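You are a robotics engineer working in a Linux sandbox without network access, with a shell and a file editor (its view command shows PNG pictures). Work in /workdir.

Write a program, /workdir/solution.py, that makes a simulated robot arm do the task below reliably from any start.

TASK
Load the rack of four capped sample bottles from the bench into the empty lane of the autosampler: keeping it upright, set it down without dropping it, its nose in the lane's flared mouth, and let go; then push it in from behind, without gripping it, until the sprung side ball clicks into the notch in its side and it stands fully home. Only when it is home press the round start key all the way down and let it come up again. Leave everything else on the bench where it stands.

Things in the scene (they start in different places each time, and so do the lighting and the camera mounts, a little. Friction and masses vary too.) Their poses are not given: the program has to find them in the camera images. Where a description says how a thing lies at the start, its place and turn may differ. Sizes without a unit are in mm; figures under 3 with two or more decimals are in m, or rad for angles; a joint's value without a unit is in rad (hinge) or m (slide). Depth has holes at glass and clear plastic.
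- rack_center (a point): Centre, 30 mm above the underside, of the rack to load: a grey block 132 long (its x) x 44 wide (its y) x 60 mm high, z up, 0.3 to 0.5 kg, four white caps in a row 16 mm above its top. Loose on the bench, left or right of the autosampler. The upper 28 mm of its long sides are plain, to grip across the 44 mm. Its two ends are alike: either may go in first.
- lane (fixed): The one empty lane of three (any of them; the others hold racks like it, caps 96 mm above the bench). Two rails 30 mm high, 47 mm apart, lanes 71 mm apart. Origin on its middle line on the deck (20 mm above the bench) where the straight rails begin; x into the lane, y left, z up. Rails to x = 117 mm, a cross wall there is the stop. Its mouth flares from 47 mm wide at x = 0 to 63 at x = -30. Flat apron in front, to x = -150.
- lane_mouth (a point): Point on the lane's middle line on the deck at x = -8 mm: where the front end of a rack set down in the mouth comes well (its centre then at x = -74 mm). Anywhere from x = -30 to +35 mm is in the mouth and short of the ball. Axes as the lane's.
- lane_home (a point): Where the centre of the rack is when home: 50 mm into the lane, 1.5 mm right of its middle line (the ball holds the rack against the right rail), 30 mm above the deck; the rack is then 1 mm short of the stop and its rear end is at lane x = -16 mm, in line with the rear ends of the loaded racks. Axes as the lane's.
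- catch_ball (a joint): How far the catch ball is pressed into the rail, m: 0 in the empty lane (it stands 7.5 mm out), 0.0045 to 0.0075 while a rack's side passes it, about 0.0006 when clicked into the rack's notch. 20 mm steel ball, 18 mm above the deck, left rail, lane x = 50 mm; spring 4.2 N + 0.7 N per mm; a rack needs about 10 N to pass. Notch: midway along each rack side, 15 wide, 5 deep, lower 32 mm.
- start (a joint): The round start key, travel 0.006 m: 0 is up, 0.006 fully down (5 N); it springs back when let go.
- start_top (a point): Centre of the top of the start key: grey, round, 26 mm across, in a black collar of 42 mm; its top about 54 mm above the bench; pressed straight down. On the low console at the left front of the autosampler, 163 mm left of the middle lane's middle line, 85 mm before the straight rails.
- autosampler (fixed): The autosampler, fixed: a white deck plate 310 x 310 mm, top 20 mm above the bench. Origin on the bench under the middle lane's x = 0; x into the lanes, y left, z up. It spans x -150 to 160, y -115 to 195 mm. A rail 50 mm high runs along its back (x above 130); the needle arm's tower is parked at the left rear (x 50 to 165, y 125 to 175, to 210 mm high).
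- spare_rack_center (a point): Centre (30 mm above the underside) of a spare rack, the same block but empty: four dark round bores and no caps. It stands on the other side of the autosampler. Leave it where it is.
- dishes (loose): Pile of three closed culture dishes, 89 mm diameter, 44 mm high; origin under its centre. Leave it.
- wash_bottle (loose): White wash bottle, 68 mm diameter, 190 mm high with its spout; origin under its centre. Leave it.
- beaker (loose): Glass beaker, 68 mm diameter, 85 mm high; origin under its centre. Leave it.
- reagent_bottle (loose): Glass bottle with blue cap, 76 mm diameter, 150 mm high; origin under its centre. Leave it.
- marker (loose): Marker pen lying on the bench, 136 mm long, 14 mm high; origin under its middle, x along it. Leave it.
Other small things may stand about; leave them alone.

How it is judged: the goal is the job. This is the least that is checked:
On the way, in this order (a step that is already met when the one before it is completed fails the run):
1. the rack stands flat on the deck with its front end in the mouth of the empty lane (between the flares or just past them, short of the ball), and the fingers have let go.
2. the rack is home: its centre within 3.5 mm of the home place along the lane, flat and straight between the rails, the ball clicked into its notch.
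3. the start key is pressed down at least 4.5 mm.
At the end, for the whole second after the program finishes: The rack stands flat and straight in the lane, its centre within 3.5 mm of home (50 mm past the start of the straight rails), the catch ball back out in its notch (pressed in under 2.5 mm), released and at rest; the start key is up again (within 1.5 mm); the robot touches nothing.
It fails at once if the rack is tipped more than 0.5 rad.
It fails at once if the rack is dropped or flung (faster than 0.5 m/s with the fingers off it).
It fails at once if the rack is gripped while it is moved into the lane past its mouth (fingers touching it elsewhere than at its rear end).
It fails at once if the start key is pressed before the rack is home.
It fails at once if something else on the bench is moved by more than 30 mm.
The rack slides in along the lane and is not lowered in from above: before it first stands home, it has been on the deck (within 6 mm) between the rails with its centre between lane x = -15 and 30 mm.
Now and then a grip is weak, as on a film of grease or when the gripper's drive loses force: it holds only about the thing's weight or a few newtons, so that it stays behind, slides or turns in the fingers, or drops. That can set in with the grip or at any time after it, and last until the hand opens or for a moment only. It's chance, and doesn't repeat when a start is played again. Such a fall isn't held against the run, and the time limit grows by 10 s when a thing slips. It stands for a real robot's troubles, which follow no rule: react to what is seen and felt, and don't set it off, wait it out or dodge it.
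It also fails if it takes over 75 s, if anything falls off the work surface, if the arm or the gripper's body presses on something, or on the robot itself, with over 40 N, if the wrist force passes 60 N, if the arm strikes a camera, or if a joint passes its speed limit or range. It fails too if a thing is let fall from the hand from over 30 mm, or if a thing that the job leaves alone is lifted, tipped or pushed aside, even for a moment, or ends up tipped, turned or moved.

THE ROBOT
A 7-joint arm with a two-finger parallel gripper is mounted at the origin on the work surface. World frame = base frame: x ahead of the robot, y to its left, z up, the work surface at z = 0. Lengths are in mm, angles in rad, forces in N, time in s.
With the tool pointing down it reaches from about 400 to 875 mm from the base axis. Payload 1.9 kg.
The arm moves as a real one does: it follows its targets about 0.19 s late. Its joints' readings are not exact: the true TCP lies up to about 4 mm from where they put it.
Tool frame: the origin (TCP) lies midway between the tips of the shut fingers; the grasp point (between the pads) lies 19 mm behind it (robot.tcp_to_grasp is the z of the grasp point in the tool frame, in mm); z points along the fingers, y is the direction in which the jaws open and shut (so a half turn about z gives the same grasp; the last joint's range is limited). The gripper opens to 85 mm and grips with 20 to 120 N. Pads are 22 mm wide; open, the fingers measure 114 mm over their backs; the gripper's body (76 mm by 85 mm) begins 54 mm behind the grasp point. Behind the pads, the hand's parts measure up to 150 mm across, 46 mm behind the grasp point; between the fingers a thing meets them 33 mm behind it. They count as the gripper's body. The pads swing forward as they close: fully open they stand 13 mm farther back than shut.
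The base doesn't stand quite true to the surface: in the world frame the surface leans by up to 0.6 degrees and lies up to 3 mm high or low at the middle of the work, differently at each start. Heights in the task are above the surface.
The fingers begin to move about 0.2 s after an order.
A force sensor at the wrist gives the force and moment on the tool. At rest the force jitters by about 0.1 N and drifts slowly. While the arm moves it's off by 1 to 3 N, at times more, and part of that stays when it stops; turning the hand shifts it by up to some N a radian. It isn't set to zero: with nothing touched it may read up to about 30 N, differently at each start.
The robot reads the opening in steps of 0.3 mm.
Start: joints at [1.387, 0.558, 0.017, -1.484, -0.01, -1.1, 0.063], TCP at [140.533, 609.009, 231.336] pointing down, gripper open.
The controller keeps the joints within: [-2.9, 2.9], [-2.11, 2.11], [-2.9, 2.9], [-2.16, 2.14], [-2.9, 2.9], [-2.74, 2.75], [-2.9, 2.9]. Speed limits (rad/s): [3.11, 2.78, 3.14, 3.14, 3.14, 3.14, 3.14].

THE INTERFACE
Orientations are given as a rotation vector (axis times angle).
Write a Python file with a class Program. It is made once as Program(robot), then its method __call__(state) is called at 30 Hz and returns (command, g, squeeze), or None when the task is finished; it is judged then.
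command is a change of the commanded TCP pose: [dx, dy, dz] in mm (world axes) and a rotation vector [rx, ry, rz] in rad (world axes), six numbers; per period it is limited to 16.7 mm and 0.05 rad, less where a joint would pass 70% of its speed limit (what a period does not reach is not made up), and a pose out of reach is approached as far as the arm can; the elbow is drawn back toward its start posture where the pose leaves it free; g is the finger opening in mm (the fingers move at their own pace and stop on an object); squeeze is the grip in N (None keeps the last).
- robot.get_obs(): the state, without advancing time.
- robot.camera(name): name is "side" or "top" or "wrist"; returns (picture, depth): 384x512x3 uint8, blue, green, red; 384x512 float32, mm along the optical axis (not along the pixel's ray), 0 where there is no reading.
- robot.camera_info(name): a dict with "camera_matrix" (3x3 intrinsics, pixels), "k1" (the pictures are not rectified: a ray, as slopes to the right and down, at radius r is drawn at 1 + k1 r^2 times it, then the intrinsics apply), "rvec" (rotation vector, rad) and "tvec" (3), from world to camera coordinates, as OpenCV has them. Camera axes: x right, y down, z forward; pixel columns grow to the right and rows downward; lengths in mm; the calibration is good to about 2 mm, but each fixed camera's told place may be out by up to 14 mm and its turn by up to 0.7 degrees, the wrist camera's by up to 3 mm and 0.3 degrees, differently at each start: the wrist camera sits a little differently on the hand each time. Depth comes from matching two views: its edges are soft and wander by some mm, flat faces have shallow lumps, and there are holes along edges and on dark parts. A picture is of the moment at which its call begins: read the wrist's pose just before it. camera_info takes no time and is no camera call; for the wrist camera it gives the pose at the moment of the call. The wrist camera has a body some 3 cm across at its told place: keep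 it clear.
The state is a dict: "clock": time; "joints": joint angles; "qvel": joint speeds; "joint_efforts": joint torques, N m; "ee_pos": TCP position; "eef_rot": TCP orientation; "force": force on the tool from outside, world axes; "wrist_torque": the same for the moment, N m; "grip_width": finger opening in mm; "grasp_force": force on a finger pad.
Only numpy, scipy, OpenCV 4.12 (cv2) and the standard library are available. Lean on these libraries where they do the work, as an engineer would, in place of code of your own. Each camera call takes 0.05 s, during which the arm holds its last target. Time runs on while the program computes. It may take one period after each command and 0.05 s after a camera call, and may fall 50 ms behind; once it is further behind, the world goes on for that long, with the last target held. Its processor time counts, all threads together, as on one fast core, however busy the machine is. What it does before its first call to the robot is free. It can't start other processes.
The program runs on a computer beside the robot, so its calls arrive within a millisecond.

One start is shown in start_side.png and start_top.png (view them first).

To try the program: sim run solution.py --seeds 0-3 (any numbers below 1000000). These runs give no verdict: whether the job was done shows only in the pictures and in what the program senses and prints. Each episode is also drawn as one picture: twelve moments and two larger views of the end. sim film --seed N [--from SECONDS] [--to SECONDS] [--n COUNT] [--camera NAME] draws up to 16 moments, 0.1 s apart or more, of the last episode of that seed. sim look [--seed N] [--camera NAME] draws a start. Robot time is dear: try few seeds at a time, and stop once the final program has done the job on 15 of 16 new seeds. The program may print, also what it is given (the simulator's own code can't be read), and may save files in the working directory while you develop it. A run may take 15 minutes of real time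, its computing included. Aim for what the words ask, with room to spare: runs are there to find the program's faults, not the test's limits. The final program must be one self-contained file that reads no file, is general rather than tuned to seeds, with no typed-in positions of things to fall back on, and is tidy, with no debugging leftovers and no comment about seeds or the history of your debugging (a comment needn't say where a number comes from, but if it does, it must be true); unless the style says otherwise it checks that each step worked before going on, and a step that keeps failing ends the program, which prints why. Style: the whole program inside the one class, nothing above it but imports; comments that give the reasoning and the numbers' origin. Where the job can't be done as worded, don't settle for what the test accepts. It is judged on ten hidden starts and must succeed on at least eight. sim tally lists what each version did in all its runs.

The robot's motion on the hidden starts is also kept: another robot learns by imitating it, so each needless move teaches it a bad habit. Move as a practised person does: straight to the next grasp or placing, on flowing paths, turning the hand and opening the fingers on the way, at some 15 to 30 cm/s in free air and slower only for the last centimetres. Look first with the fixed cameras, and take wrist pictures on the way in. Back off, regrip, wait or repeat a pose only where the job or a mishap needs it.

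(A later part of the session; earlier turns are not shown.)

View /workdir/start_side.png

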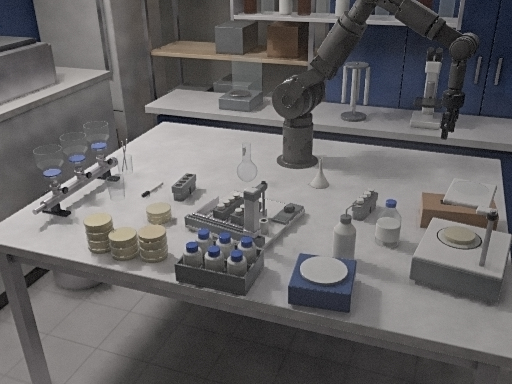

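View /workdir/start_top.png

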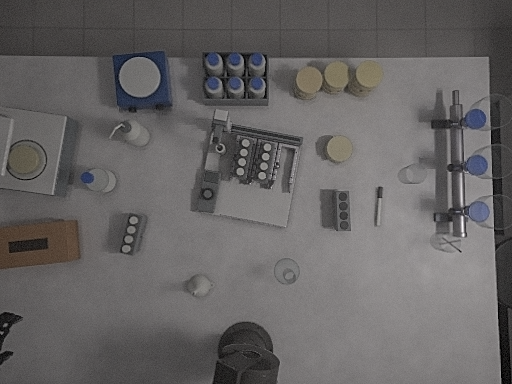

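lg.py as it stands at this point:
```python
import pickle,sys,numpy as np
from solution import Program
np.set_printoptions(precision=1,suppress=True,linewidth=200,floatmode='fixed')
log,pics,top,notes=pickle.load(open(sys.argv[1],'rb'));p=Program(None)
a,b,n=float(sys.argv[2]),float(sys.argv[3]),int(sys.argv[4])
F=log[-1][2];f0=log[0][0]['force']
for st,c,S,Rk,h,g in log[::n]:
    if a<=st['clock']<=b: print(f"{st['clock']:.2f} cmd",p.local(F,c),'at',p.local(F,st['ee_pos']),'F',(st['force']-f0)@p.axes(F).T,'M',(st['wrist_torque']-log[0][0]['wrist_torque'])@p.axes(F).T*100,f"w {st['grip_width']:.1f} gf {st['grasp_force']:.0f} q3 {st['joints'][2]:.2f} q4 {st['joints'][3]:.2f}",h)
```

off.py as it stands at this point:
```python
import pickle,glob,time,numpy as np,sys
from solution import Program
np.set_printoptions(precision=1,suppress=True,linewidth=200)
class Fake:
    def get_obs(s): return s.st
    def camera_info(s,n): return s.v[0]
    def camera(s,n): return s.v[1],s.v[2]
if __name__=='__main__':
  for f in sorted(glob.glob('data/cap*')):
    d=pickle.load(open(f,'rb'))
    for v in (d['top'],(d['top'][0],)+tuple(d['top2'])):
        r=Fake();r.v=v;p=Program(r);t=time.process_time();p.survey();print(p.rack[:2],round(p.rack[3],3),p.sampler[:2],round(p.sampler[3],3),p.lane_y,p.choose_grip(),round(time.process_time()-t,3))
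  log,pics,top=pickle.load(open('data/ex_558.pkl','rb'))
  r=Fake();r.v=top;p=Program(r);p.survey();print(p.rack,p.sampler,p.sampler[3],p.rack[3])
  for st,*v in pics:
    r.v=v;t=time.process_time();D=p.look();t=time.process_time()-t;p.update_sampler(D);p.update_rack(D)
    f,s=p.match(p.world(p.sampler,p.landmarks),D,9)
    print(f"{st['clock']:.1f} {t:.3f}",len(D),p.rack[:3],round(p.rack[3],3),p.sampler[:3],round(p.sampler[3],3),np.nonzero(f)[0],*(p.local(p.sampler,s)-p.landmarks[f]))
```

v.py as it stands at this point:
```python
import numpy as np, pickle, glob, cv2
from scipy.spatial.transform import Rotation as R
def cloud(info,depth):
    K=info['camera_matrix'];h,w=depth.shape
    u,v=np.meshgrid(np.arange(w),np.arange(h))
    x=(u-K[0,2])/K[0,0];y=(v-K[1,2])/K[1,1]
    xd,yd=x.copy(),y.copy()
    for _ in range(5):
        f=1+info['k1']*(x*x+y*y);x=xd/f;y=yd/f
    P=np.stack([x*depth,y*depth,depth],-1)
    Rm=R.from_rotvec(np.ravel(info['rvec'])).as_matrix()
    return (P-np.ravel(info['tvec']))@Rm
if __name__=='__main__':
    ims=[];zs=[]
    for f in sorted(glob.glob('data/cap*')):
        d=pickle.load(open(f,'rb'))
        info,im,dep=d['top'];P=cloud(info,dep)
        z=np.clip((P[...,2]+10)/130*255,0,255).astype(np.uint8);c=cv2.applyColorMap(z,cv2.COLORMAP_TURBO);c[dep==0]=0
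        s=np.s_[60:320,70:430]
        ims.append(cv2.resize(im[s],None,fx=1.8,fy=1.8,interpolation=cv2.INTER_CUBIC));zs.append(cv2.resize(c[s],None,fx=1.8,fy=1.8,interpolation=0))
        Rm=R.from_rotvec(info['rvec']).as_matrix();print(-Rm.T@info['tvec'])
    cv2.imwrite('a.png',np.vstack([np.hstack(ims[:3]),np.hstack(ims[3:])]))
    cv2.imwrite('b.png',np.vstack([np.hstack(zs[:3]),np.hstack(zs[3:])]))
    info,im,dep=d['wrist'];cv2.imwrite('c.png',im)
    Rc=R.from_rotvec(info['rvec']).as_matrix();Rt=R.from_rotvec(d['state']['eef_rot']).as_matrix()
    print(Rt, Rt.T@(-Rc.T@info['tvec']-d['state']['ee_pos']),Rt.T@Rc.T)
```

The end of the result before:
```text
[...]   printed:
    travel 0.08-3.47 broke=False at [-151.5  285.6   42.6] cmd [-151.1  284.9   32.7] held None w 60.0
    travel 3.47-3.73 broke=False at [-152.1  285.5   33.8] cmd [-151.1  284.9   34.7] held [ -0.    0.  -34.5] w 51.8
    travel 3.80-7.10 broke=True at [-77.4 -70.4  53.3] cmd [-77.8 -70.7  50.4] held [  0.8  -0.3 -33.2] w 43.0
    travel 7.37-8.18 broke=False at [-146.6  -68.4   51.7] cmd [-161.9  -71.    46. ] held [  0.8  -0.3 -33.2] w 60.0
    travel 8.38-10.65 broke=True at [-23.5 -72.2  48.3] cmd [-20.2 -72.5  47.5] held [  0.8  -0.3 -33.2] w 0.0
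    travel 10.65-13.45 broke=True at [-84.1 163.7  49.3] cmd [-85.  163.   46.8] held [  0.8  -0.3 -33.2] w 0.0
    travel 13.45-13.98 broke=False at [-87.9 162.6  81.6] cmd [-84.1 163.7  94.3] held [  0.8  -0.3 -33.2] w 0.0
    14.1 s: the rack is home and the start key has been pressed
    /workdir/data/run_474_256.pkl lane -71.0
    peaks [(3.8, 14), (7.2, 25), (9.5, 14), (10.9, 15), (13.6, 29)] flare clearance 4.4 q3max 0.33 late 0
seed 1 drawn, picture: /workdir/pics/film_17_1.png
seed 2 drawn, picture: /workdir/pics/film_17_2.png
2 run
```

```bash
cd /workdir; python3 lg.py data/run_373_-249.pkl 7.3 10.2 1 | cut -c1-125; echo; python3 lg.py data/run_474_256.pkl 12.3 13.8 1| cut -c1-125
```

View /workdir/pics/film_17_1.png

```text
7.32 cmd [-101.8   -4.2   92.4] at [-123.0  -31.7  107.2] F [-1.1 -0.5 -3.6] M [ 8.9  4.0 -3.4] w 43.0 gf 60 q3 -0.29 q4 -1.9
7.35 cmd [-95.7  -2.2  84.6] at [-119.3  -26.4  106.8] F [-2.0  0.2 -2.8] M [10.3  3.5 -2.2] w 43.0 gf 60 q3 -0.28 q4 -1.96 [
7.43 cmd [-93.7  -2.0  81.7] at [-111.0  -15.1  103.3] F [ 0.5  0.8 -3.1] M [12.8 -3.1 -3.8] w 43.0 gf 60 q3 -0.27 q4 -1.95 [
7.47 cmd [-91.9  -1.9  78.8] at [-108.6  -11.5  101.1] F [ 0.6  0.1 -2.4] M [12.7 -1.0 -2.4] w 43.0 gf 60 q3 -0.27 q4 -1.94 [
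7.50 cmd [-90.1  -1.9  76.0] at [-106.7   -8.6   98.6] F [-1.2  0.5 -2.3] M [15.6 12.8 -2.8] w 43.0 gf 60 q3 -0.27 q4 -1.94 [
7.53 cmd [-88.3  -1.9  73.2] at [-104.2   -6.6   95.6] F [-1.2  0.5 -3.7] M [10.8 10.6 -2.3] w 43.0 gf 60 q3 -0.26 q4 -1.94 [
7.57 cmd [-86.5  -1.9  70.4] at [-101.3   -5.3   92.2] F [-1.0  0.2 -4.0] M [ 7.0  1.3 -2.3] w 43.0 gf 60 q3 -0.26 q4 -1.93 [
7.60 cmd [-84.7  -1.9  67.5] at [-98.6  -4.2  88.7] F [-0.3 -0.2 -4.1] M [-1.8  0.4 -4.2] w 43.0 gf 60 q3 -0.25 q4 -1.93 [  0
7.63 cmd [-82.9  -1.9  64.7] at [-96.1  -3.1  85.1] F [-0.8 -0.0 -4.0] M [ 2.1  1.3 -2.8] w 43.0 gf 60 q3 -0.25 q4 -1.93 [  0
7.67 cmd [-78.8  -1.8  58.2] at [-93.9  -1.9  81.6] F [-0.9 -1.4 -4.2] M [ 3.6  1.3 -2.6] w 43.0 gf 60 q3 -0.25 q4 -1.92 [  0
7.75 cmd [-78.0  -1.7  56.4] at [-88.7   0.1  73.5] F [-0.6 -0.5 -3.3] M [ 6.6  0.7 -2.0] w 43.0 gf 60 q3 -0.24 q4 -1.92 [  0
7.78 cmd [-77.7  -1.7  55.2] at [-87.1   0.4  70.8] F [-0.7 -0.4 -3.7] M [ 6.4  1.9 -3.3] w 43.0 gf 60 q3 -0.23 q4 -1.91 [  0
7.82 cmd [-77.7  -1.6  54.6] at [-85.5   0.4  68.4] F [-1.4  0.8 -2.6] M [ 4.1  6.4 -2.9] w 43.0 gf 60 q3 -0.23 q4 -1.91 [  0
7.85 cmd [-77.7  -1.6  54.3] at [-83.8   0.1  66.1] F [-1.0  1.1 -4.0] M [ 3.7  3.5 -3.1] w 43.0 gf 60 q3 -0.23 q4 -1.91 [  0
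7.88 cmd [-77.7  -1.6  54.1] at [-82.1  -0.2  63.7] F [ 0.1  0.3 -4.3] M [ 0.6 -0.4 -3.5] w 43.0 gf 60 q3 -0.23 q4 -1.91 [  0
7.92 cmd [-77.7  -1.6  53.9] at [-80.7  -0.4  61.5] F [-0.7 -0.3 -3.6] M [ 2.4 -1.4 -3.8] w 43.0 gf 60 q3 -0.22 q4 -1.90 [  0
7.95 cmd [-77.7  -1.5  53.7] at [-79.8  -0.6  59.5] F [ 0.8  0.0 -3.8] M [ 0.6 -0.6 -1.8] w 43.0 gf 60 q3 -0.22 q4 -1.90 [  0
7.98 cmd [-77.7  -1.5  53.5] at [-79.3  -0.7  57.8] F [-0.3  0.0 -3.8] M [ 0.1  1.0 -2.3] w 43.0 gf 60 q3 -0.22 q4 -1.90 [  0
8.02 cmd [-77.7  -1.5  53.3] at [-78.9  -0.7  56.6] F [-0.4  0.6 -3.8] M [ 1.8  3.5 -2.6] w 43.0 gf 60 q3 -0.22 q4 -1.90 [  0
8.05 cmd [-77.7  -1.5  53.1] at [-78.7  -0.7  55.8] F [-0.8  0.7 -4.6] M [ 2.3  5.3 -4.0] w 43.0 gf 60 q3 -0.21 q4 -1.90 [  0
8.08 cmd [-77.7  -1.5  52.9] at [-78.4  -0.7  55.3] F [-0.6  0.3 -3.9] M [ 1.7  5.2 -2.8] w 43.0 gf 60 q3 -0.21 q4 -1.90 [  0
8.12 cmd [-77.7  -1.5  52.7] at [-78.0  -0.7  55.1] F [-0.3  0.9 -3.9] M [10.0  3.9 -5.6] w 43.0 gf 60 q3 -0.21 q4 -1.90 [  0
8.15 cmd [-77.7  -1.5  52.5] at [-77.6  -1.0  55.0] F [-0.1 -0.2 -3.5] M [ 1.1  3.9 -3.8] w 43.0 gf 60 q3 -0.21 q4 -1.90 [  0
8.18 cmd [-77.4  -1.1  55.0] at [-77.4  -1.1  55.0] F [-1.5  0.8  3.2] M [32.9 30.4  0.5] w 43.0 gf 61 q3 -0.21 q4 -1.90 [  0
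8.22 cmd [-77.4  -1.1  55.0] at [-77.4  -1.2  54.9] F [-4.5  2.5 13.4] M [74.4 77.7  0.7] w 43.0 gf 62 q3 -0.21 q4 -1.90 [  0
8.25 cmd [-77.4  -1.1  55.0] at [-77.3  -1.2  54.9] F [-7.1  4.5 23.3] M [113.3 122.3   3.3] w 43.0 gf 63 q3 -0.21 q4 -1.90 [
8.28 cmd [-77.4  -1.1  55.0] at [-77.2  -1.3  54.9] F [-7.2  4.8 29.7] M [128.3 125.0   2.1] w 43.0 gf 64 q3 -0.21 q4 -1.90 [
8.32 cmd [-77.4  -1.1  55.0] at [-77.2  -1.3  54.9] F [-10.0   6.5  35.8] M [166.6 169.0   3.6] w 43.0 gf 65 q3 -0.21 q4 -1.9
8.35 cmd [-77.4  -1.1  55.0] at [-77.2  -1.3  54.9] F [-9.0  4.8 36.4] M [143.7 154.9   1.6] w 43.0 gf 65 q3 -0.21 q4 -1.90 [
8.38 cmd [-77.4  -1.1  55.0] at [-77.1  -1.4  54.9] F [-10.8   6.5  41.9] M [182.0 183.6   2.3] w 43.0 gf 65 q3 -0.21 q4 -1.9
8.42 cmd [-77.4  -1.1  55.0] at [-77.1  -1.4  54.4] F [-1.7  0.2 -1.2] M [ 3.3 12.2 -2.6] w 46.4 gf 0 q3 -0.20 q4 -1.90 [  0.
8.45 cmd [-78.2  -1.1  55.0] at [-76.8  -1.2  54.5] F [0.0 0.3 1.0] M [ 4.0  2.9 -4.0] w 51.1 gf 0 q3 -0.20 q4 -1.90 [  0.7  
8.53 cmd [-79.1  -1.1  55.0] at [-76.7  -1.0  54.2] F [-0.7  0.2 -0.2] M [ 1.5  3.3 -2.9] w 60.0 gf 0 q3 -0.20 q4 -1.90 [  0.
8.57 cmd [-80.9  -1.0  55.0] at [-76.6  -1.0  54.2] F [-0.5  0.2  0.2] M [ 1.8  1.0 -3.1] w 60.0 gf 0 q3 -0.20 q4 -1.90 [  0.
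8.60 cmd [-83.6  -0.9  55.0] at [-76.5  -1.0  54.2] F [-0.6  0.5 -0.2] M [ 2.3  2.5 -3.2] w 60.0 gf 0 q3 -0.20 q4 -1.90 [  0.
8.63 cmd [-87.1  -0.8  55.0] at [-76.2  -1.1  54.4] F [-0.8  0.5  0.0] M [ 2.7  3.8 -2.8] w 60.0 gf 0 q3 -0.20 q4 -1.90 [  0.
8.67 cmd [-91.4  -0.7  55.0] at [-75.5  -1.3  54.8] F [-0.8  0.4 -0.3] M [ 2.3  2.8 -3.3] w 60.0 gf 0 q3 -0.20 q4 -1.90 [  0.
8.70 cmd [-96.4  -0.6  55.0] at [-74.8  -1.5  55.4] F [ 0.9 -0.1 -0.1] M [ 1.7 -6.2 -3.0] w 60.0 gf 0 q3 -0.20 q4 -1.90 [  0.
8.73 cmd [-102.1   -0.4   55.0] at [-75.0  -1.6  55.9] F [ 1.3 -0.2  0.0] M [ 1.6 -6.1 -3.9] w 60.0 gf 0 q3 -0.20 q4 -1.90 [ 
8.77 cmd [-107.7   -0.2   55.0] at [-76.9  -1.6  56.1] F [ 1.2 -0.1  0.2] M [ 1.2 -2.9 -2.9] w 60.0 gf 0 q3 -0.20 q4 -1.91 [ 
8.80 cmd [-113.4   -0.1   55.0] at [-80.1  -1.4  56.1] F [ 0.7 -0.4 -0.1] M [ 1.5 -2.3 -1.9] w 60.0 gf 0 q3 -0.20 q4 -1.92 [ 
8.83 cmd [-119.0    0.1   55.0] at [-84.2  -1.3  56.0] F [ 0.8 -0.6  0.1] M [ 2.9 -0.2 -2.8] w 60.0 gf 0 q3 -0.20 q4 -1.93 [ 
8.87 cmd [-124.7    0.2   55.0] at [-88.9  -1.2  55.9] F [-0.6 -0.5 -0.2] M [ 3.6  2.1 -1.3] w 60.0 gf 0 q3 -0.20 q4 -1.94 [ 
8.90 cmd [-130.4    0.4   55.0] at [-93.8  -1.1  56.0] F [-1.0 -0.4 -1.3] M [ 2.5  3.5 -3.4] w 60.0 gf 0 q3 -0.20 q4 -1.95 [ 
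8.93 cmd [-136.0    0.5   54.7] at [-98.7  -1.0  56.1] F [-1.0  0.6 -1.0] M [ 1.6  2.2 -3.1] w 60.0 gf 0 q3 -0.20 q4 -1.96 [ 
8.97 cmd [-141.6    0.6   53.8] at [-103.7   -1.0   56.3] F [-0.5 -0.5 -0.1] M [ 2.5  2.5 -2.9] w 60.0 gf 0 q3 -0.20 q4 -1.98
9.00 cmd [-146.9    0.7   52.4] at [-108.7   -0.9   56.4] F [-0.4 -0.4 -0.5] M [ 3.3  2.4 -3.2] w 60.0 gf 0 q3 -0.20 q4 -1.99
9.03 cmd [-151.4    0.7   50.7] at [-113.9   -0.8   56.5] F [-0.3 -0.7 -0.4] M [ 0.4  3.3 -2.7] w 60.0 gf 0 q3 -0.20 q4 -2.00
9.07 cmd [-155.0    0.7   49.1] at [-119.1   -0.3   56.4] F [-0.0 -0.0  0.1] M [ 1.4  3.2 -3.0] w 60.0 gf 0 q3 -0.20 q4 -2.02
9.10 cmd [-157.9    0.7   47.8] at [-124.3    0.3   56.2] F [-0.6 -0.5  0.1] M [ 2.7  3.2 -2.9] w 60.0 gf 0 q3 -0.20 q4 -2.03
9.13 cmd [-160.1    0.7   46.9] at [-129.5    0.9   55.6] F [-0.7  0.4  0.9] M [ 3.3  4.9 -2.8] w 60.0 gf 0 q3 -0.20 q4 -2.04
9.17 cmd [-161.6    0.6   46.2] at [-134.4    1.4   54.9] F [-0.6  0.1  0.1] M [ 3.8  5.2 -2.7] w 60.0 gf 0 q3 -0.20 q4 -2.06
9.20 cmd [-162.3    0.6   45.9] at [-139.0    2.0   53.9] F [0.1 0.2 1.1] M [ 1.3  6.9 -2.9] w 60.0 gf 0 q3 -0.20 q4 -2.07 [ 
9.23 cmd [-162.5    0.6   45.8] at [-143.1    2.6   52.7] F [0.0 0.0 0.7] M [ 3.8  5.8 -3.8] w 60.0 gf 0 q3 -0.20 q4 -2.08 [ 
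9.27 cmd [-162.5    0.6   45.8] at [-146.9    3.1   51.4] F [-0.5  0.7 -0.2] M [ 3.5  6.5 -3.4] w 60.0 gf 0 q3 -0.20 q4 -2.09
9.30 cmd [-162.5    0.6   45.8] at [-150.4    3.2   50.3] F [ 0.0  0.9 -0.0] M [ 7.1  6.7 -2.7] w 60.0 gf 0 q3 -0.20 q4 -2.10
9.33 cmd [-162.5    0.6   45.8] at [-153.4    3.0   49.4] F [-0.9  0.0 -0.0] M [ 5.0  6.6 -3.0] w 56.6 gf 0 q3 -0.20 q4 -2.10
9.37 cmd [-162.5    0.6   45.8] at [-155.7    2.5   48.8] F [-0.9 -0.5 -0.2] M [ 3.0  5.4 -3.8] w 51.8 gf 0 q3 -0.20 q4 -2.11
9.40 cmd [-162.5    0.6   45.8] at [-157.4    2.0   48.5] F [-0.9  0.3 -0.7] M [ 1.0  6.9 -2.4] w 46.7 gf 0 q3 -0.21 q4 -2.11
9.43 cmd [-162.5    0.6   45.8] at [-158.5    1.6   48.2] F [-0.5  0.1  0.0] M [ 1.0  5.1 -3.1] w 41.9 gf 0 q3 -0.21 q4 -2.11
9.47 cmd [-161.8    0.6   45.8] at [-159.3    1.4   48.0] F [-0.4  0.3 -0.2] M [ 2.5  4.6 -3.3] w 36.8 gf 0 q3 -0.21 q4 -2.11
9.50 cmd [-161.1    0.6   45.8] at [-159.8    1.2   47.9] F [-0.3  0.1 -0.3] M [ 1.9  5.9 -2.8] w 31.7 gf 0 q3 -0.21 q4 -2.11
9.53 cmd [-159.2    0.5   45.8] at [-160.2    1.1   47.8] F [-0.5  0.2 -0.0] M [ 2.4  3.1 -2.1] w 26.6 gf 0 q3 -0.21 q4 -2.12
9.57 cmd [-156.6    0.5   45.8] at [-160.4    1.1   47.8] F [-0.2  0.2  0.2] M [ 1.6  3.4 -3.1] w 21.8 gf 0 q3 -0.21 q4 -2.12
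9.60 cmd [-153.5    0.4   45.8] at [-160.4    1.1   47.7] F [-0.3  0.3  0.2] M [ 3.2  4.9 -1.0] w 16.7 gf 0 q3 -0.21 q4 -2.12
9.63 cmd [-150.3    0.3   45.8] at [-160.3    1.1   47.7] F [-0.2  0.2  0.1] M [ 2.8  3.0 -3.9] w 11.6 gf 0 q3 -0.21 q4 -2.12
9.67 cmd [-147.1    0.2   45.8] at [-160.1    1.1   47.7] F [-0.0  0.1  0.1] M [ 1.8  2.7 -3.2] w 6.8 gf 0 q3 -0.21 q4 -2.12 
9.70 cmd [-143.9    0.1   45.8] at [-159.9    1.1   47.7] F [0.0 0.4 0.4] M [ 4.3  2.7 -3.2] w 1.7 gf 0 q3 -0.21 q4 -2.12 [  
9.73 cmd [-140.7   -0.0   45.8] at [-159.7    0.9   47.6] F [-0.0  0.2  0.5] M [ 2.8  2.6 -2.6] w 0.0 gf 0 q3 -0.21 q4 -2.12 
9.77 cmd [-137.6   -0.1   45.8] at [-159.6    0.6   47.4] F [-0.2  0.2  0.7] M [ 3.5  4.4 -1.1] w 0.0 gf 0 q3 -0.21 q4 -2.12 
9.80 cmd [-134.4   -0.2   45.8] at [-158.9    0.2   47.2] F [-1.4 -0.0  0.9] M [ 4.9  9.9 -2.3] w 0.0 gf 0 q3 -0.21 q4 -2.12 
9.83 cmd [-131.2   -0.3   45.8] at [-156.8   -0.6   47.1] F [-0.8 -0.0  0.4] M [ 4.5 11.1 -2.3] w 0.0 gf 0 q3 -0.21 q4 -2.11 
9.87 cmd [-128.0   -0.4   45.8] at [-153.6   -1.5   47.2] F [-0.3 -0.4  0.6] M [-0.5  7.4 -3.0] w 0.0 gf 0 q3 -0.21 q4 -2.11 
9.90 cmd [-124.8   -0.5   45.8] at [-150.2   -2.0   47.2] F [-0.9 -1.1 -0.3] M [-5.9 33.0 -3.4] w 0.0 gf 1 q3 -0.21 q4 -2.10 
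9.93 cmd [-121.6   -0.6   45.8] at [-146.4   -2.1   47.1] F [-0.7 -0.0 -0.2] M [ 2.7 12.9 -2.1] w 0.0 gf 0 q3 -0.21 q4 -2.10 
9.97 cmd [-118.4   -0.7   45.8] at [-142.4   -1.9   47.0] F [-2.0  0.1  0.3] M [ 1.8 27.6 -3.9] w 0.0 gf 1 q3 -0.20 q4 -2.09 
10.00 cmd [-115.3   -0.8   45.8] at [-138.6   -1.7   46.9] F [-1.0  0.4  1.4] M [ 1.9 28.4 -4.9] w 0.0 gf 1 q3 -0.20 q4 -2.09
10.03 cmd [-112.2   -0.9   45.8] at [-134.9   -1.4   46.8] F [-1.5 -0.3  1.8] M [ 1.6 30.5 -4.5] w 0.0 gf 1 q3 -0.20 q4 -2.08
10.07 cmd [-109.2   -0.9   45.9] at [-131.2   -1.2   46.7] F [-1.0  0.0  1.6] M [ 2.8 30.4 -3.2] w 0.0 gf 1 q3 -0.20 q4 -2.08
10.10 cmd [-106.4   -0.9   45.9] at [-127.7   -1.1   46.6] F [-0.6 -0.1  0.9] M [ 2.4 30.1 -5.2] w 0.0 gf 1 q3 -0.19 q4 -2.07
10.13 cmd [-103.6   -0.9   46.0] at [-124.3   -1.0   46.6] F [-0.8 -0.3  0.1] M [ 2.6 25.4 -3.3] w 0.0 gf 1 q3 -0.19 q4 -2.07
10.17 cmd [-100.7   -0.9   46.0] at [-120.9   -1.0   46.6] F [-1.4  0.5  0.2] M [ 2.7 23.1 -4.6] w 0.0 gf 0 q3 -0.19 q4 -2.06
10.20 cmd [-97.9  -0.9  46.1] at [-117.5   -1.0   46.7] F [-1.3  0.5  0.2] M [ 4.4 27.1 -1.8] w 0.0 gf 0 q3 -0.19 q4 -2.06 [ 

12.32 cmd [-84.9 162.2  78.2] at [-87.1 137.8  86.0] F [0.2 0.5 0.4] M [ 12.5 -10.1   2.9] w 0.0 gf 0 q3 -0.23 q4 -1.87 [  0.
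12.35 cmd [-85.0 162.9  74.8] at [-87.2 142.0  86.6] F [-0.4  0.5  0.7] M [11.3 -9.2  3.4] w 0.0 gf 0 q3 -0.23 q4 -1.87 [  0.
12.38 cmd [-85.0 163.0  71.4] at [-87.0 145.6  86.8] F [-0.4  0.1  0.9] M [  9.2 -11.1   2.5] w 0.0 gf 0 q3 -0.23 q4 -1.86 [ 
12.42 cmd [-85.0 163.0  68.1] at [-86.9 148.9  86.3] F [-0.2  0.4  1.1] M [ 11.2 -13.1   2.8] w 0.0 gf 0 q3 -0.23 q4 -1.86 [ 
12.45 cmd [-85.0 163.0  64.7] at [-87.1 152.0  85.1] F [0.5 0.1 1.0] M [ 11.8 -15.5   3.3] w 0.0 gf 0 q3 -0.22 q4 -1.86 [  0.
12.48 cmd [-85.0 163.0  61.4] at [-87.6 154.6  83.2] F [ 0.1 -1.0  0.7] M [10.9 -7.1  2.9] w 0.0 gf 0 q3 -0.22 q4 -1.86 [  0.
12.52 cmd [-85.0 163.0  58.7] at [-87.4 156.8  80.5] F [ 0.6 -1.0 -0.0] M [ 11.9 -10.0   3.8] w 0.0 gf 0 q3 -0.22 q4 -1.86 [ 
12.55 cmd [-85.0 163.0  56.7] at [-87.0 158.6  77.4] F [ 0.4 -1.2 -0.1] M [  5.9 -12.5   2.9] w 0.0 gf 0 q3 -0.21 q4 -1.86 [ 
12.58 cmd [-85.0 163.0  55.4] at [-86.6 160.4  74.2] F [ 0.0 -0.6 -0.4] M [ 10.7 -10.4   2.8] w 0.0 gf 0 q3 -0.21 q4 -1.86 [ 
12.62 cmd [-85.0 163.0  54.4] at [-86.3 162.0  70.9] F [ 0.4 -1.4  0.4] M [  6.7 -12.6   4.6] w 0.0 gf 0 q3 -0.21 q4 -1.86 [ 
12.65 cmd [-85.0 163.0  53.5] at [-85.9 163.7  67.7] F [ 0.0 -0.2  0.6] M [ 10.3 -11.5   2.8] w 0.0 gf 0 q3 -0.20 q4 -1.86 [ 
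12.68 cmd [-85.0 163.0  52.7] at [-85.5 164.9  64.8] F [-0.3  0.0  0.6] M [  8.6 -11.0   1.8] w 0.0 gf 0 q3 -0.20 q4 -1.86 [ 
12.72 cmd [-85.0 163.0  52.1] at [-85.0 165.8  62.3] F [ 0.4 -0.1  0.3] M [ 11.2 -10.1   4.8] w 0.0 gf 0 q3 -0.20 q4 -1.86 [ 
12.75 cmd [-85.0 163.0  51.5] at [-84.4 166.3  60.2] F [0.5 0.4 0.1] M [  8.7 -10.4   1.4] w 0.0 gf 0 q3 -0.19 q4 -1.86 [  0.
12.78 cmd [-85.0 163.0  51.1] at [-83.7 166.5  58.6] F [ 0.3  0.7 -0.1] M [ 10.3 -10.6   2.1] w 0.0 gf 0 q3 -0.19 q4 -1.86 [ 
12.82 cmd [-85.0 163.0  50.7] at [-83.0 166.6  57.4] F [-0.2  0.4  0.2] M [  6.9 -12.5   2.5] w 0.0 gf 0 q3 -0.19 q4 -1.86 [ 
12.85 cmd [-85.0 163.0  50.3] at [-82.3 166.6  56.5] F [0.3 0.9 0.7] M [ 10.6 -15.8   3.1] w 0.0 gf 0 q3 -0.19 q4 -1.86 [  0.
12.88 cmd [-85.0 163.0  50.1] at [-82.3 166.2  55.6] F [-0.0  0.4  0.3] M [  7.4 -12.5   3.8] w 0.0 gf 0 q3 -0.19 q4 -1.86 [ 
12.92 cmd [-85.0 163.0  49.8] at [-82.4 165.9  54.8] F [-0.2  1.1  1.7] M [ 32.1 -22.5   2.9] w 0.0 gf 1 q3 -0.18 q4 -1.86 [ 
12.95 cmd [-85.0 163.0  49.6] at [-82.6 165.5  54.2] F [1.0 0.8 2.2] M [ 35.4 -26.4   4.2] w 0.0 gf 1 q3 -0.18 q4 -1.86 [  0.
12.98 cmd [-85.0 163.0  49.4] at [-82.8 165.3  53.7] F [1.2 1.1 2.3] M [ 41.0 -30.4   0.4] w 0.0 gf 1 q3 -0.18 q4 -1.86 [  0.
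13.02 cmd [-85.0 163.0  49.2] at [-82.9 165.0  53.2] F [1.1 1.7 2.7] M [ 44.8 -34.1   1.0] w 0.0 gf 1 q3 -0.18 q4 -1.86 [  0.
13.05 cmd [-85.0 163.0  49.0] at [-83.1 164.8  52.8] F [1.4 2.1 3.0] M [ 46.4 -37.1   3.1] w 0.0 gf 1 q3 -0.18 q4 -1.86 [  0.
13.08 cmd [-85.0 163.0  48.8] at [-83.2 164.7  52.4] F [1.6 2.1 3.0] M [ 48.6 -40.0   4.3] w 0.0 gf 2 q3 -0.18 q4 -1.87 [  0.
13.12 cmd [-85.0 163.0  48.6] at [-83.3 164.5  52.1] F [1.8 2.2 3.4] M [ 52.6 -44.7   2.5] w 0.0 gf 2 q3 -0.18 q4 -1.87 [  0.
13.15 cmd [-85.0 163.0  48.4] at [-83.4 164.4  51.7] F [2.1 2.2 3.8] M [ 55.4 -47.4   2.6] w 0.0 gf 2 q3 -0.17 q4 -1.87 [  0.
13.18 cmd [-85.0 163.0  48.2] at [-83.5 164.3  51.4] F [2.1 2.1 3.6] M [ 57.7 -52.0   3.3] w 0.0 gf 2 q3 -0.17 q4 -1.87 [  0.
13.22 cmd [-85.0 163.0  48.0] at [-83.6 164.2  51.1] F [2.2 2.3 3.8] M [ 60.1 -54.9   3.1] w 0.0 gf 2 q3 -0.17 q4 -1.87 [  0.
13.25 cmd [-85.0 163.0  47.8] at [-83.7 164.1  50.8] F [2.2 2.9 4.5] M [ 60.3 -59.4   2.7] w 0.0 gf 2 q3 -0.17 q4 -1.87 [  0.
13.28 cmd [-85.0 163.0  47.6] at [-83.8 164.0  50.5] F [2.6 2.9 4.3] M [ 62.6 -61.7   1.4] w 0.0 gf 2 q3 -0.17 q4 -1.87 [  0.
13.32 cmd [-85.0 163.0  47.4] at [-83.9 163.9  50.3] F [2.9 2.9 4.5] M [ 62.8 -65.2   2.1] w 0.0 gf 2 q3 -0.17 q4 -1.87 [  0.
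13.35 cmd [-85.0 163.0  47.2] at [-83.9 163.8  50.0] F [2.9 2.7 4.3] M [ 63.5 -70.7   2.1] w 0.0 gf 2 q3 -0.17 q4 -1.87 [  0.
13.38 cmd [-85.0 163.0  47.0] at [-84.0 163.8  49.7] F [3.1 2.5 4.6] M [ 65.2 -71.8   2.4] w 0.0 gf 2 q3 -0.17 q4 -1.87 [  0.
13.42 cmd [-85.0 163.0  46.8] at [-84.1 163.7  49.5] F [3.1 2.5 4.9] M [ 65.8 -76.6   2.0] w 0.0 gf 2 q3 -0.17 q4 -1.87 [  0.
13.45 cmd [-84.1 163.7  50.1] at [-84.1 163.7  49.3] F [ 2.0  3.0 12.6] M [ 78.7 -56.7   1.5] w 0.0 gf 6 q3 -0.16 q4 -1.87 [ 
13.48 cmd [-84.1 163.7  50.9] at [-84.0 163.7  49.2] F [ 1.1  3.2 17.7] M [ 81.7 -36.4   2.3] w 0.0 gf 9 q3 -0.16 q4 -1.87 [ 
13.52 cmd [-84.1 163.7  52.9] at [-84.0 163.7  49.2] F [ 0.2  3.4 21.5] M [ 83.8 -19.3   2.6] w 0.0 gf 11 q3 -0.16 q4 -1.87 [
13.55 cmd [-84.1 163.7  55.6] at [-84.0 163.7  49.1] F [-1.8  3.3 24.3] M [80.6 18.0  3.7] w 0.0 gf 12 q3 -0.16 q4 -1.87 [  0
13.58 cmd [-84.1 163.7  59.1] at [-84.0 163.7  49.1] F [-3.6  3.1 26.5] M [79.1 56.1  2.6] w 0.0 gf 13 q3 -0.16 q4 -1.87 [  0
13.62 cmd [-84.1 163.7  63.3] at [-83.9 163.7  49.1] F [-4.4  3.4 28.1] M [84.0 74.3  1.9] w 0.0 gf 14 q3 -0.16 q4 -1.87 [  0
13.65 cmd [-84.1 163.7  68.4] at [-84.0 163.7  49.2] F [ 0.7  5.4 21.1] M [122.4 -24.5   3.3] w 0.0 gf 10 q3 -0.16 q4 -1.87 [
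13.68 cmd [-84.1 163.7  74.0] at [-84.2 163.6  49.6] F [3.6 3.2 4.1] M [ 70.7 -74.0   1.6] w 0.0 gf 2 q3 -0.16 q4 -1.87 [  0.
13.72 cmd [-84.1 163.7  79.2] at [-84.8 163.2  50.7] F [3.3 1.5 3.6] M [ 49.0 -76.1   1.2] w 0.0 gf 2 q3 -0.16 q4 -1.87 [  0.
13.75 cmd [-84.1 163.7  83.7] at [-85.9 162.6  52.3] F [2.8 0.6 1.6] M [ 34.0 -61.2   3.6] w 0.0 gf 1 q3 -0.16 q4 -1.87 [  0.
13.78 cmd [-84.1 163.7  87.3] at [-87.2 162.0  54.8] F [ 1.5 -0.1  0.8] M [ 20.2 -38.5   2.5] w 0.0 gf 1 q3 -0.16 q4 -1.87 [
```

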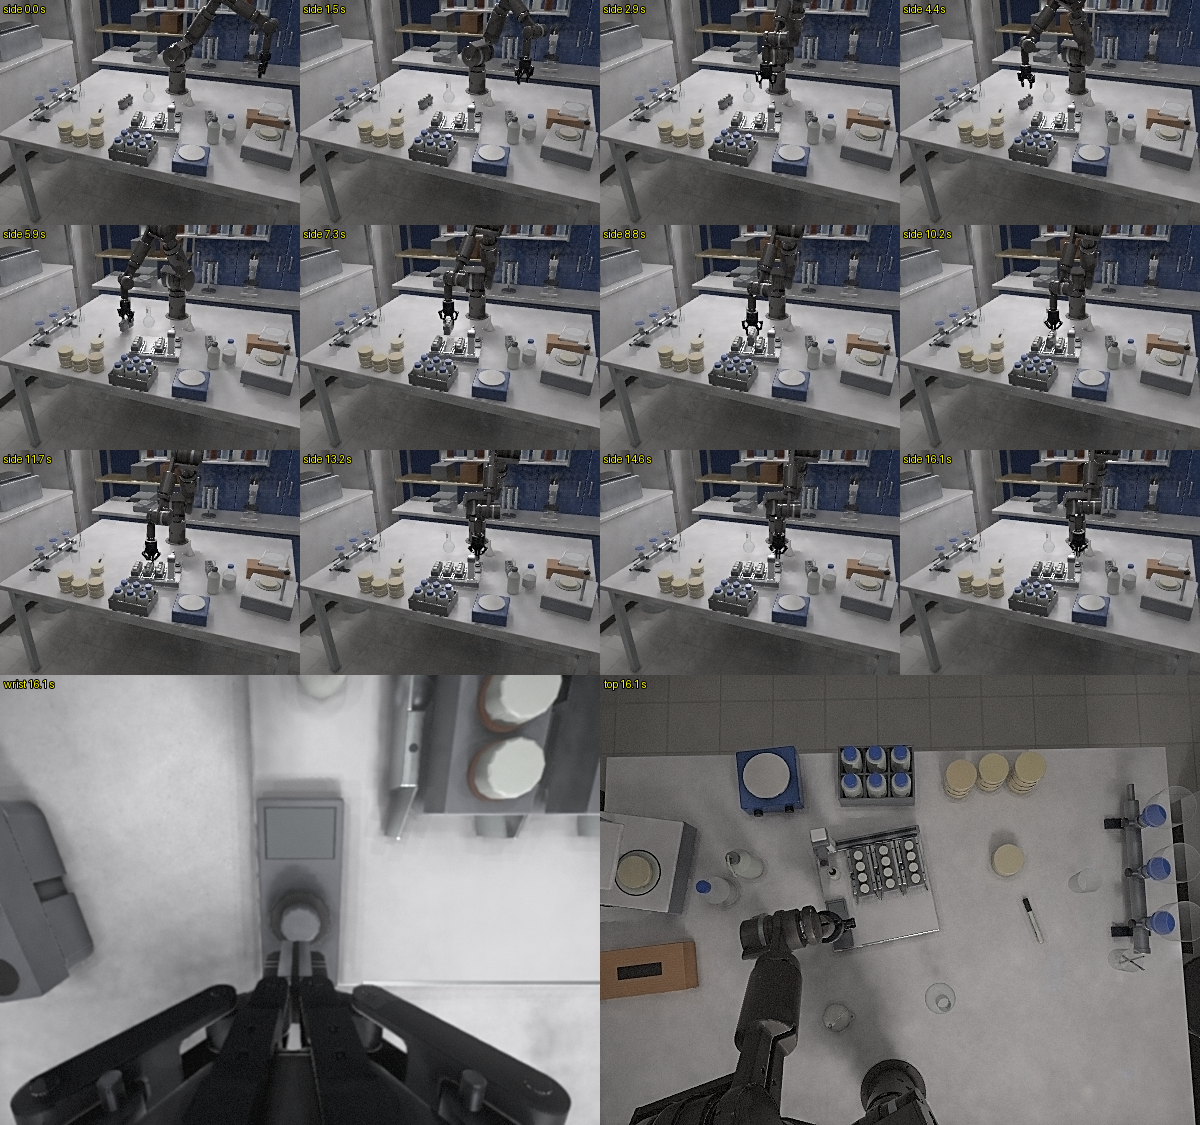

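```bash
cd /workdir; cat > off5.py <<'E'
from off import *
from v import cloud
p=Program(None)
for f in sys.argv[1:]:
    log,pics,top,notes=pickle.load(open(f,'rb'));S=log[-1][2];print(f)
    for st,info,im,dep in pics:
        L=[l for l in log if l[0]['clock']<=st['clock']+.001][-1]
        q=p.local(S,cloud(info,dep)[dep>0]);lane=min((71,0,-71),key=lambda y:abs(y-p.local(S,[l for l in log if l[5]==0 and l[0]['grip_width']>40 and l[0]['grasp_force']>10][-1][1])[1]))
        z=q[(abs(q[:,0]+80)<35)&(abs(q[:,1]-lane)<50)&(abs(q[:,2]-20)<6),2]
        if L[4] is not None and st['clock']<9 and len(z)>100: print(f"  {st['clock']:.2f}",len(z),f"deck {np.median(z):.2f} frame {L[2][2]-S[2]+20:.2f} held {L[4][2]:.2f}",p.local(S,st['ee_pos']))
E
python3 off5.py data/run_373_-249.pkl data/run_474_256.pkl data/run_560_380.pkl;python3 lg.py data/run_474_256.pkl 6.9 7.35 1| cut -c1-125
```

```text
data/run_373_-249.pkl
  6.40 2991 deck 20.11 frame 19.89 held -34.33 [-216.2 -193.4  105.3]
  6.72 10620 deck 20.12 frame 19.89 held -34.48 [-184.5 -138.9  106.8]
  7.03 10573 deck 20.18 frame 19.89 held -34.57 [-152.1  -81.1  105.9]
  7.35 4080 deck 20.21 frame 19.89 held -34.40 [-119.3  -26.4  106.8]
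  7.67 2574 deck 20.36 frame 19.82 held -34.74 [-93.9  -1.9  81.6]
  8.45 2892 deck 20.37 frame 19.82 held -34.74 [-76.8  -1.2  54.5]
data/run_474_256.pkl
  5.08 911 deck 19.79 frame 21.02 held -33.27 [-136.2  181.5  105.3]
  5.40 7949 deck 19.40 frame 20.01 held -33.21 [-127.6  112.4  105. ]
  5.72 9303 deck 19.02 frame 19.72 held -33.20 [-119.2   42.2  104.6]
  6.03 4295 deck 18.60 frame 19.72 held -33.22 [-112.8  -28.5  104.2]
  6.35 1086 deck 18.69 frame 19.18 held -33.22 [-103.   -71.1   91.8]
  7.37 2271 deck 18.69 frame 19.18 held -33.22 [-77.1 -70.5  52.4]
data/run_560_380.pkl
  5.03 385 deck 19.74 frame 19.97 held -34.81 [-108.9  269.5  107.4]
  5.28 5043 deck 19.53 frame 19.63 held -34.85 [-116.4  213.9  106. ]
  5.53 9620 deck 19.12 frame 19.63 held -34.82 [-117.9  158.   105.2]
  5.78 10194 deck 18.75 frame 18.85 held -34.77 [-117.2  101.8  101.7]
  6.03 5916 deck 18.36 frame 18.56 held -34.40 [-115.6   46.    90.9]
  6.28 3273 deck 18.13 frame 18.56 held -34.67 [-116.4    6.4   73.8]
6.90 cmd [-78.1 -70.8  50.6] at [-79.0 -70.6  53.0] F [-0.2 -0.2 -3.9] M [  9.1 -11.5   3.2] w 43.0 gf 60 q3 -0.15 q4 -1.97 [
6.93 cmd [-78.1 -70.8  50.4] at [-78.7 -70.6  53.0] F [-0.0 -0.1 -3.6] M [  8.5 -11.1   2.0] w 43.0 gf 60 q3 -0.15 q4 -1.97 [
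6.97 cmd [-78.1 -70.8  50.2] at [-78.4 -70.6  52.9] F [-0.1 -0.2 -3.9] M [  7.8 -10.8   2.5] w 43.0 gf 60 q3 -0.15 q4 -1.97 [
7.00 cmd [-78.1 -70.8  50.0] at [-78.2 -70.5  52.9] F [ 0.1 -0.1 -3.9] M [ 8.5 -9.9  1.9] w 43.0 gf 60 q3 -0.15 q4 -1.97 [  0
7.03 cmd [-78.1 -70.8  49.8] at [-78.0 -70.5  52.8] F [-0.3 -0.0 -3.9] M [  8.4 -10.0   3.1] w 43.0 gf 60 q3 -0.15 q4 -1.97 [
7.07 cmd [-78.1 -70.8  49.6] at [-77.9 -70.5  52.6] F [-0.1 -0.5 -1.7] M [-0.5  1.0  4.5] w 43.0 gf 60 q3 -0.15 q4 -1.97 [  0
7.10 cmd [-77.7 -70.5  52.4] at [-77.7 -70.5  52.4] F [ 0.5 -0.2  1.9] M [3.6 5.2 5.6] w 43.0 gf 61 q3 -0.15 q4 -1.97 [  0.8 
7.13 cmd [-77.7 -70.5  52.4] at [-77.7 -70.5  52.3] F [-1.6  1.3 15.1] M [26.6 49.2  3.7] w 43.0 gf 62 q3 -0.15 q4 -1.97 [  0
7.17 cmd [-77.7 -70.5  52.4] at [-77.7 -70.5  52.3] F [-2.9  2.5 23.8] M [49.3 72.5  4.4] w 43.0 gf 64 q3 -0.15 q4 -1.97 [  0
7.20 cmd [-77.7 -70.5  52.4] at [-77.7 -70.5  52.3] F [-3.0  2.4 24.3] M [47.0 76.6  3.3] w 43.0 gf 64 q3 -0.15 q4 -1.97 [  0
7.23 cmd [-77.7 -70.5  52.4] at [-77.6 -70.5  52.3] F [-6.1  0.9 20.7] M [ 19.9 123.3   3.3] w 43.0 gf 63 q3 -0.15 q4 -1.97 [
7.27 cmd [-77.7 -70.5  52.4] at [-77.4 -70.5  52.4] F [-4.1 -0.9 12.5] M [-13.5  93.4   1.1] w 43.0 gf 62 q3 -0.15 q4 -1.97 [
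7.30 cmd [-77.7 -70.5  52.4] at [-77.3 -70.5  52.4] F [-3.0 -0.6  8.2] M [-10.8  78.1   2.6] w 43.0 gf 62 q3 -0.15 q4 -1.97 [
7.33 cmd [-77.7 -70.5  52.4] at [-77.2 -70.5  52.3] F [-0.7  0.1 -0.2] M [10.2 -8.2  3.4] w 46.7 gf 0 q3 -0.15 q4 -1.97 [  0.
```

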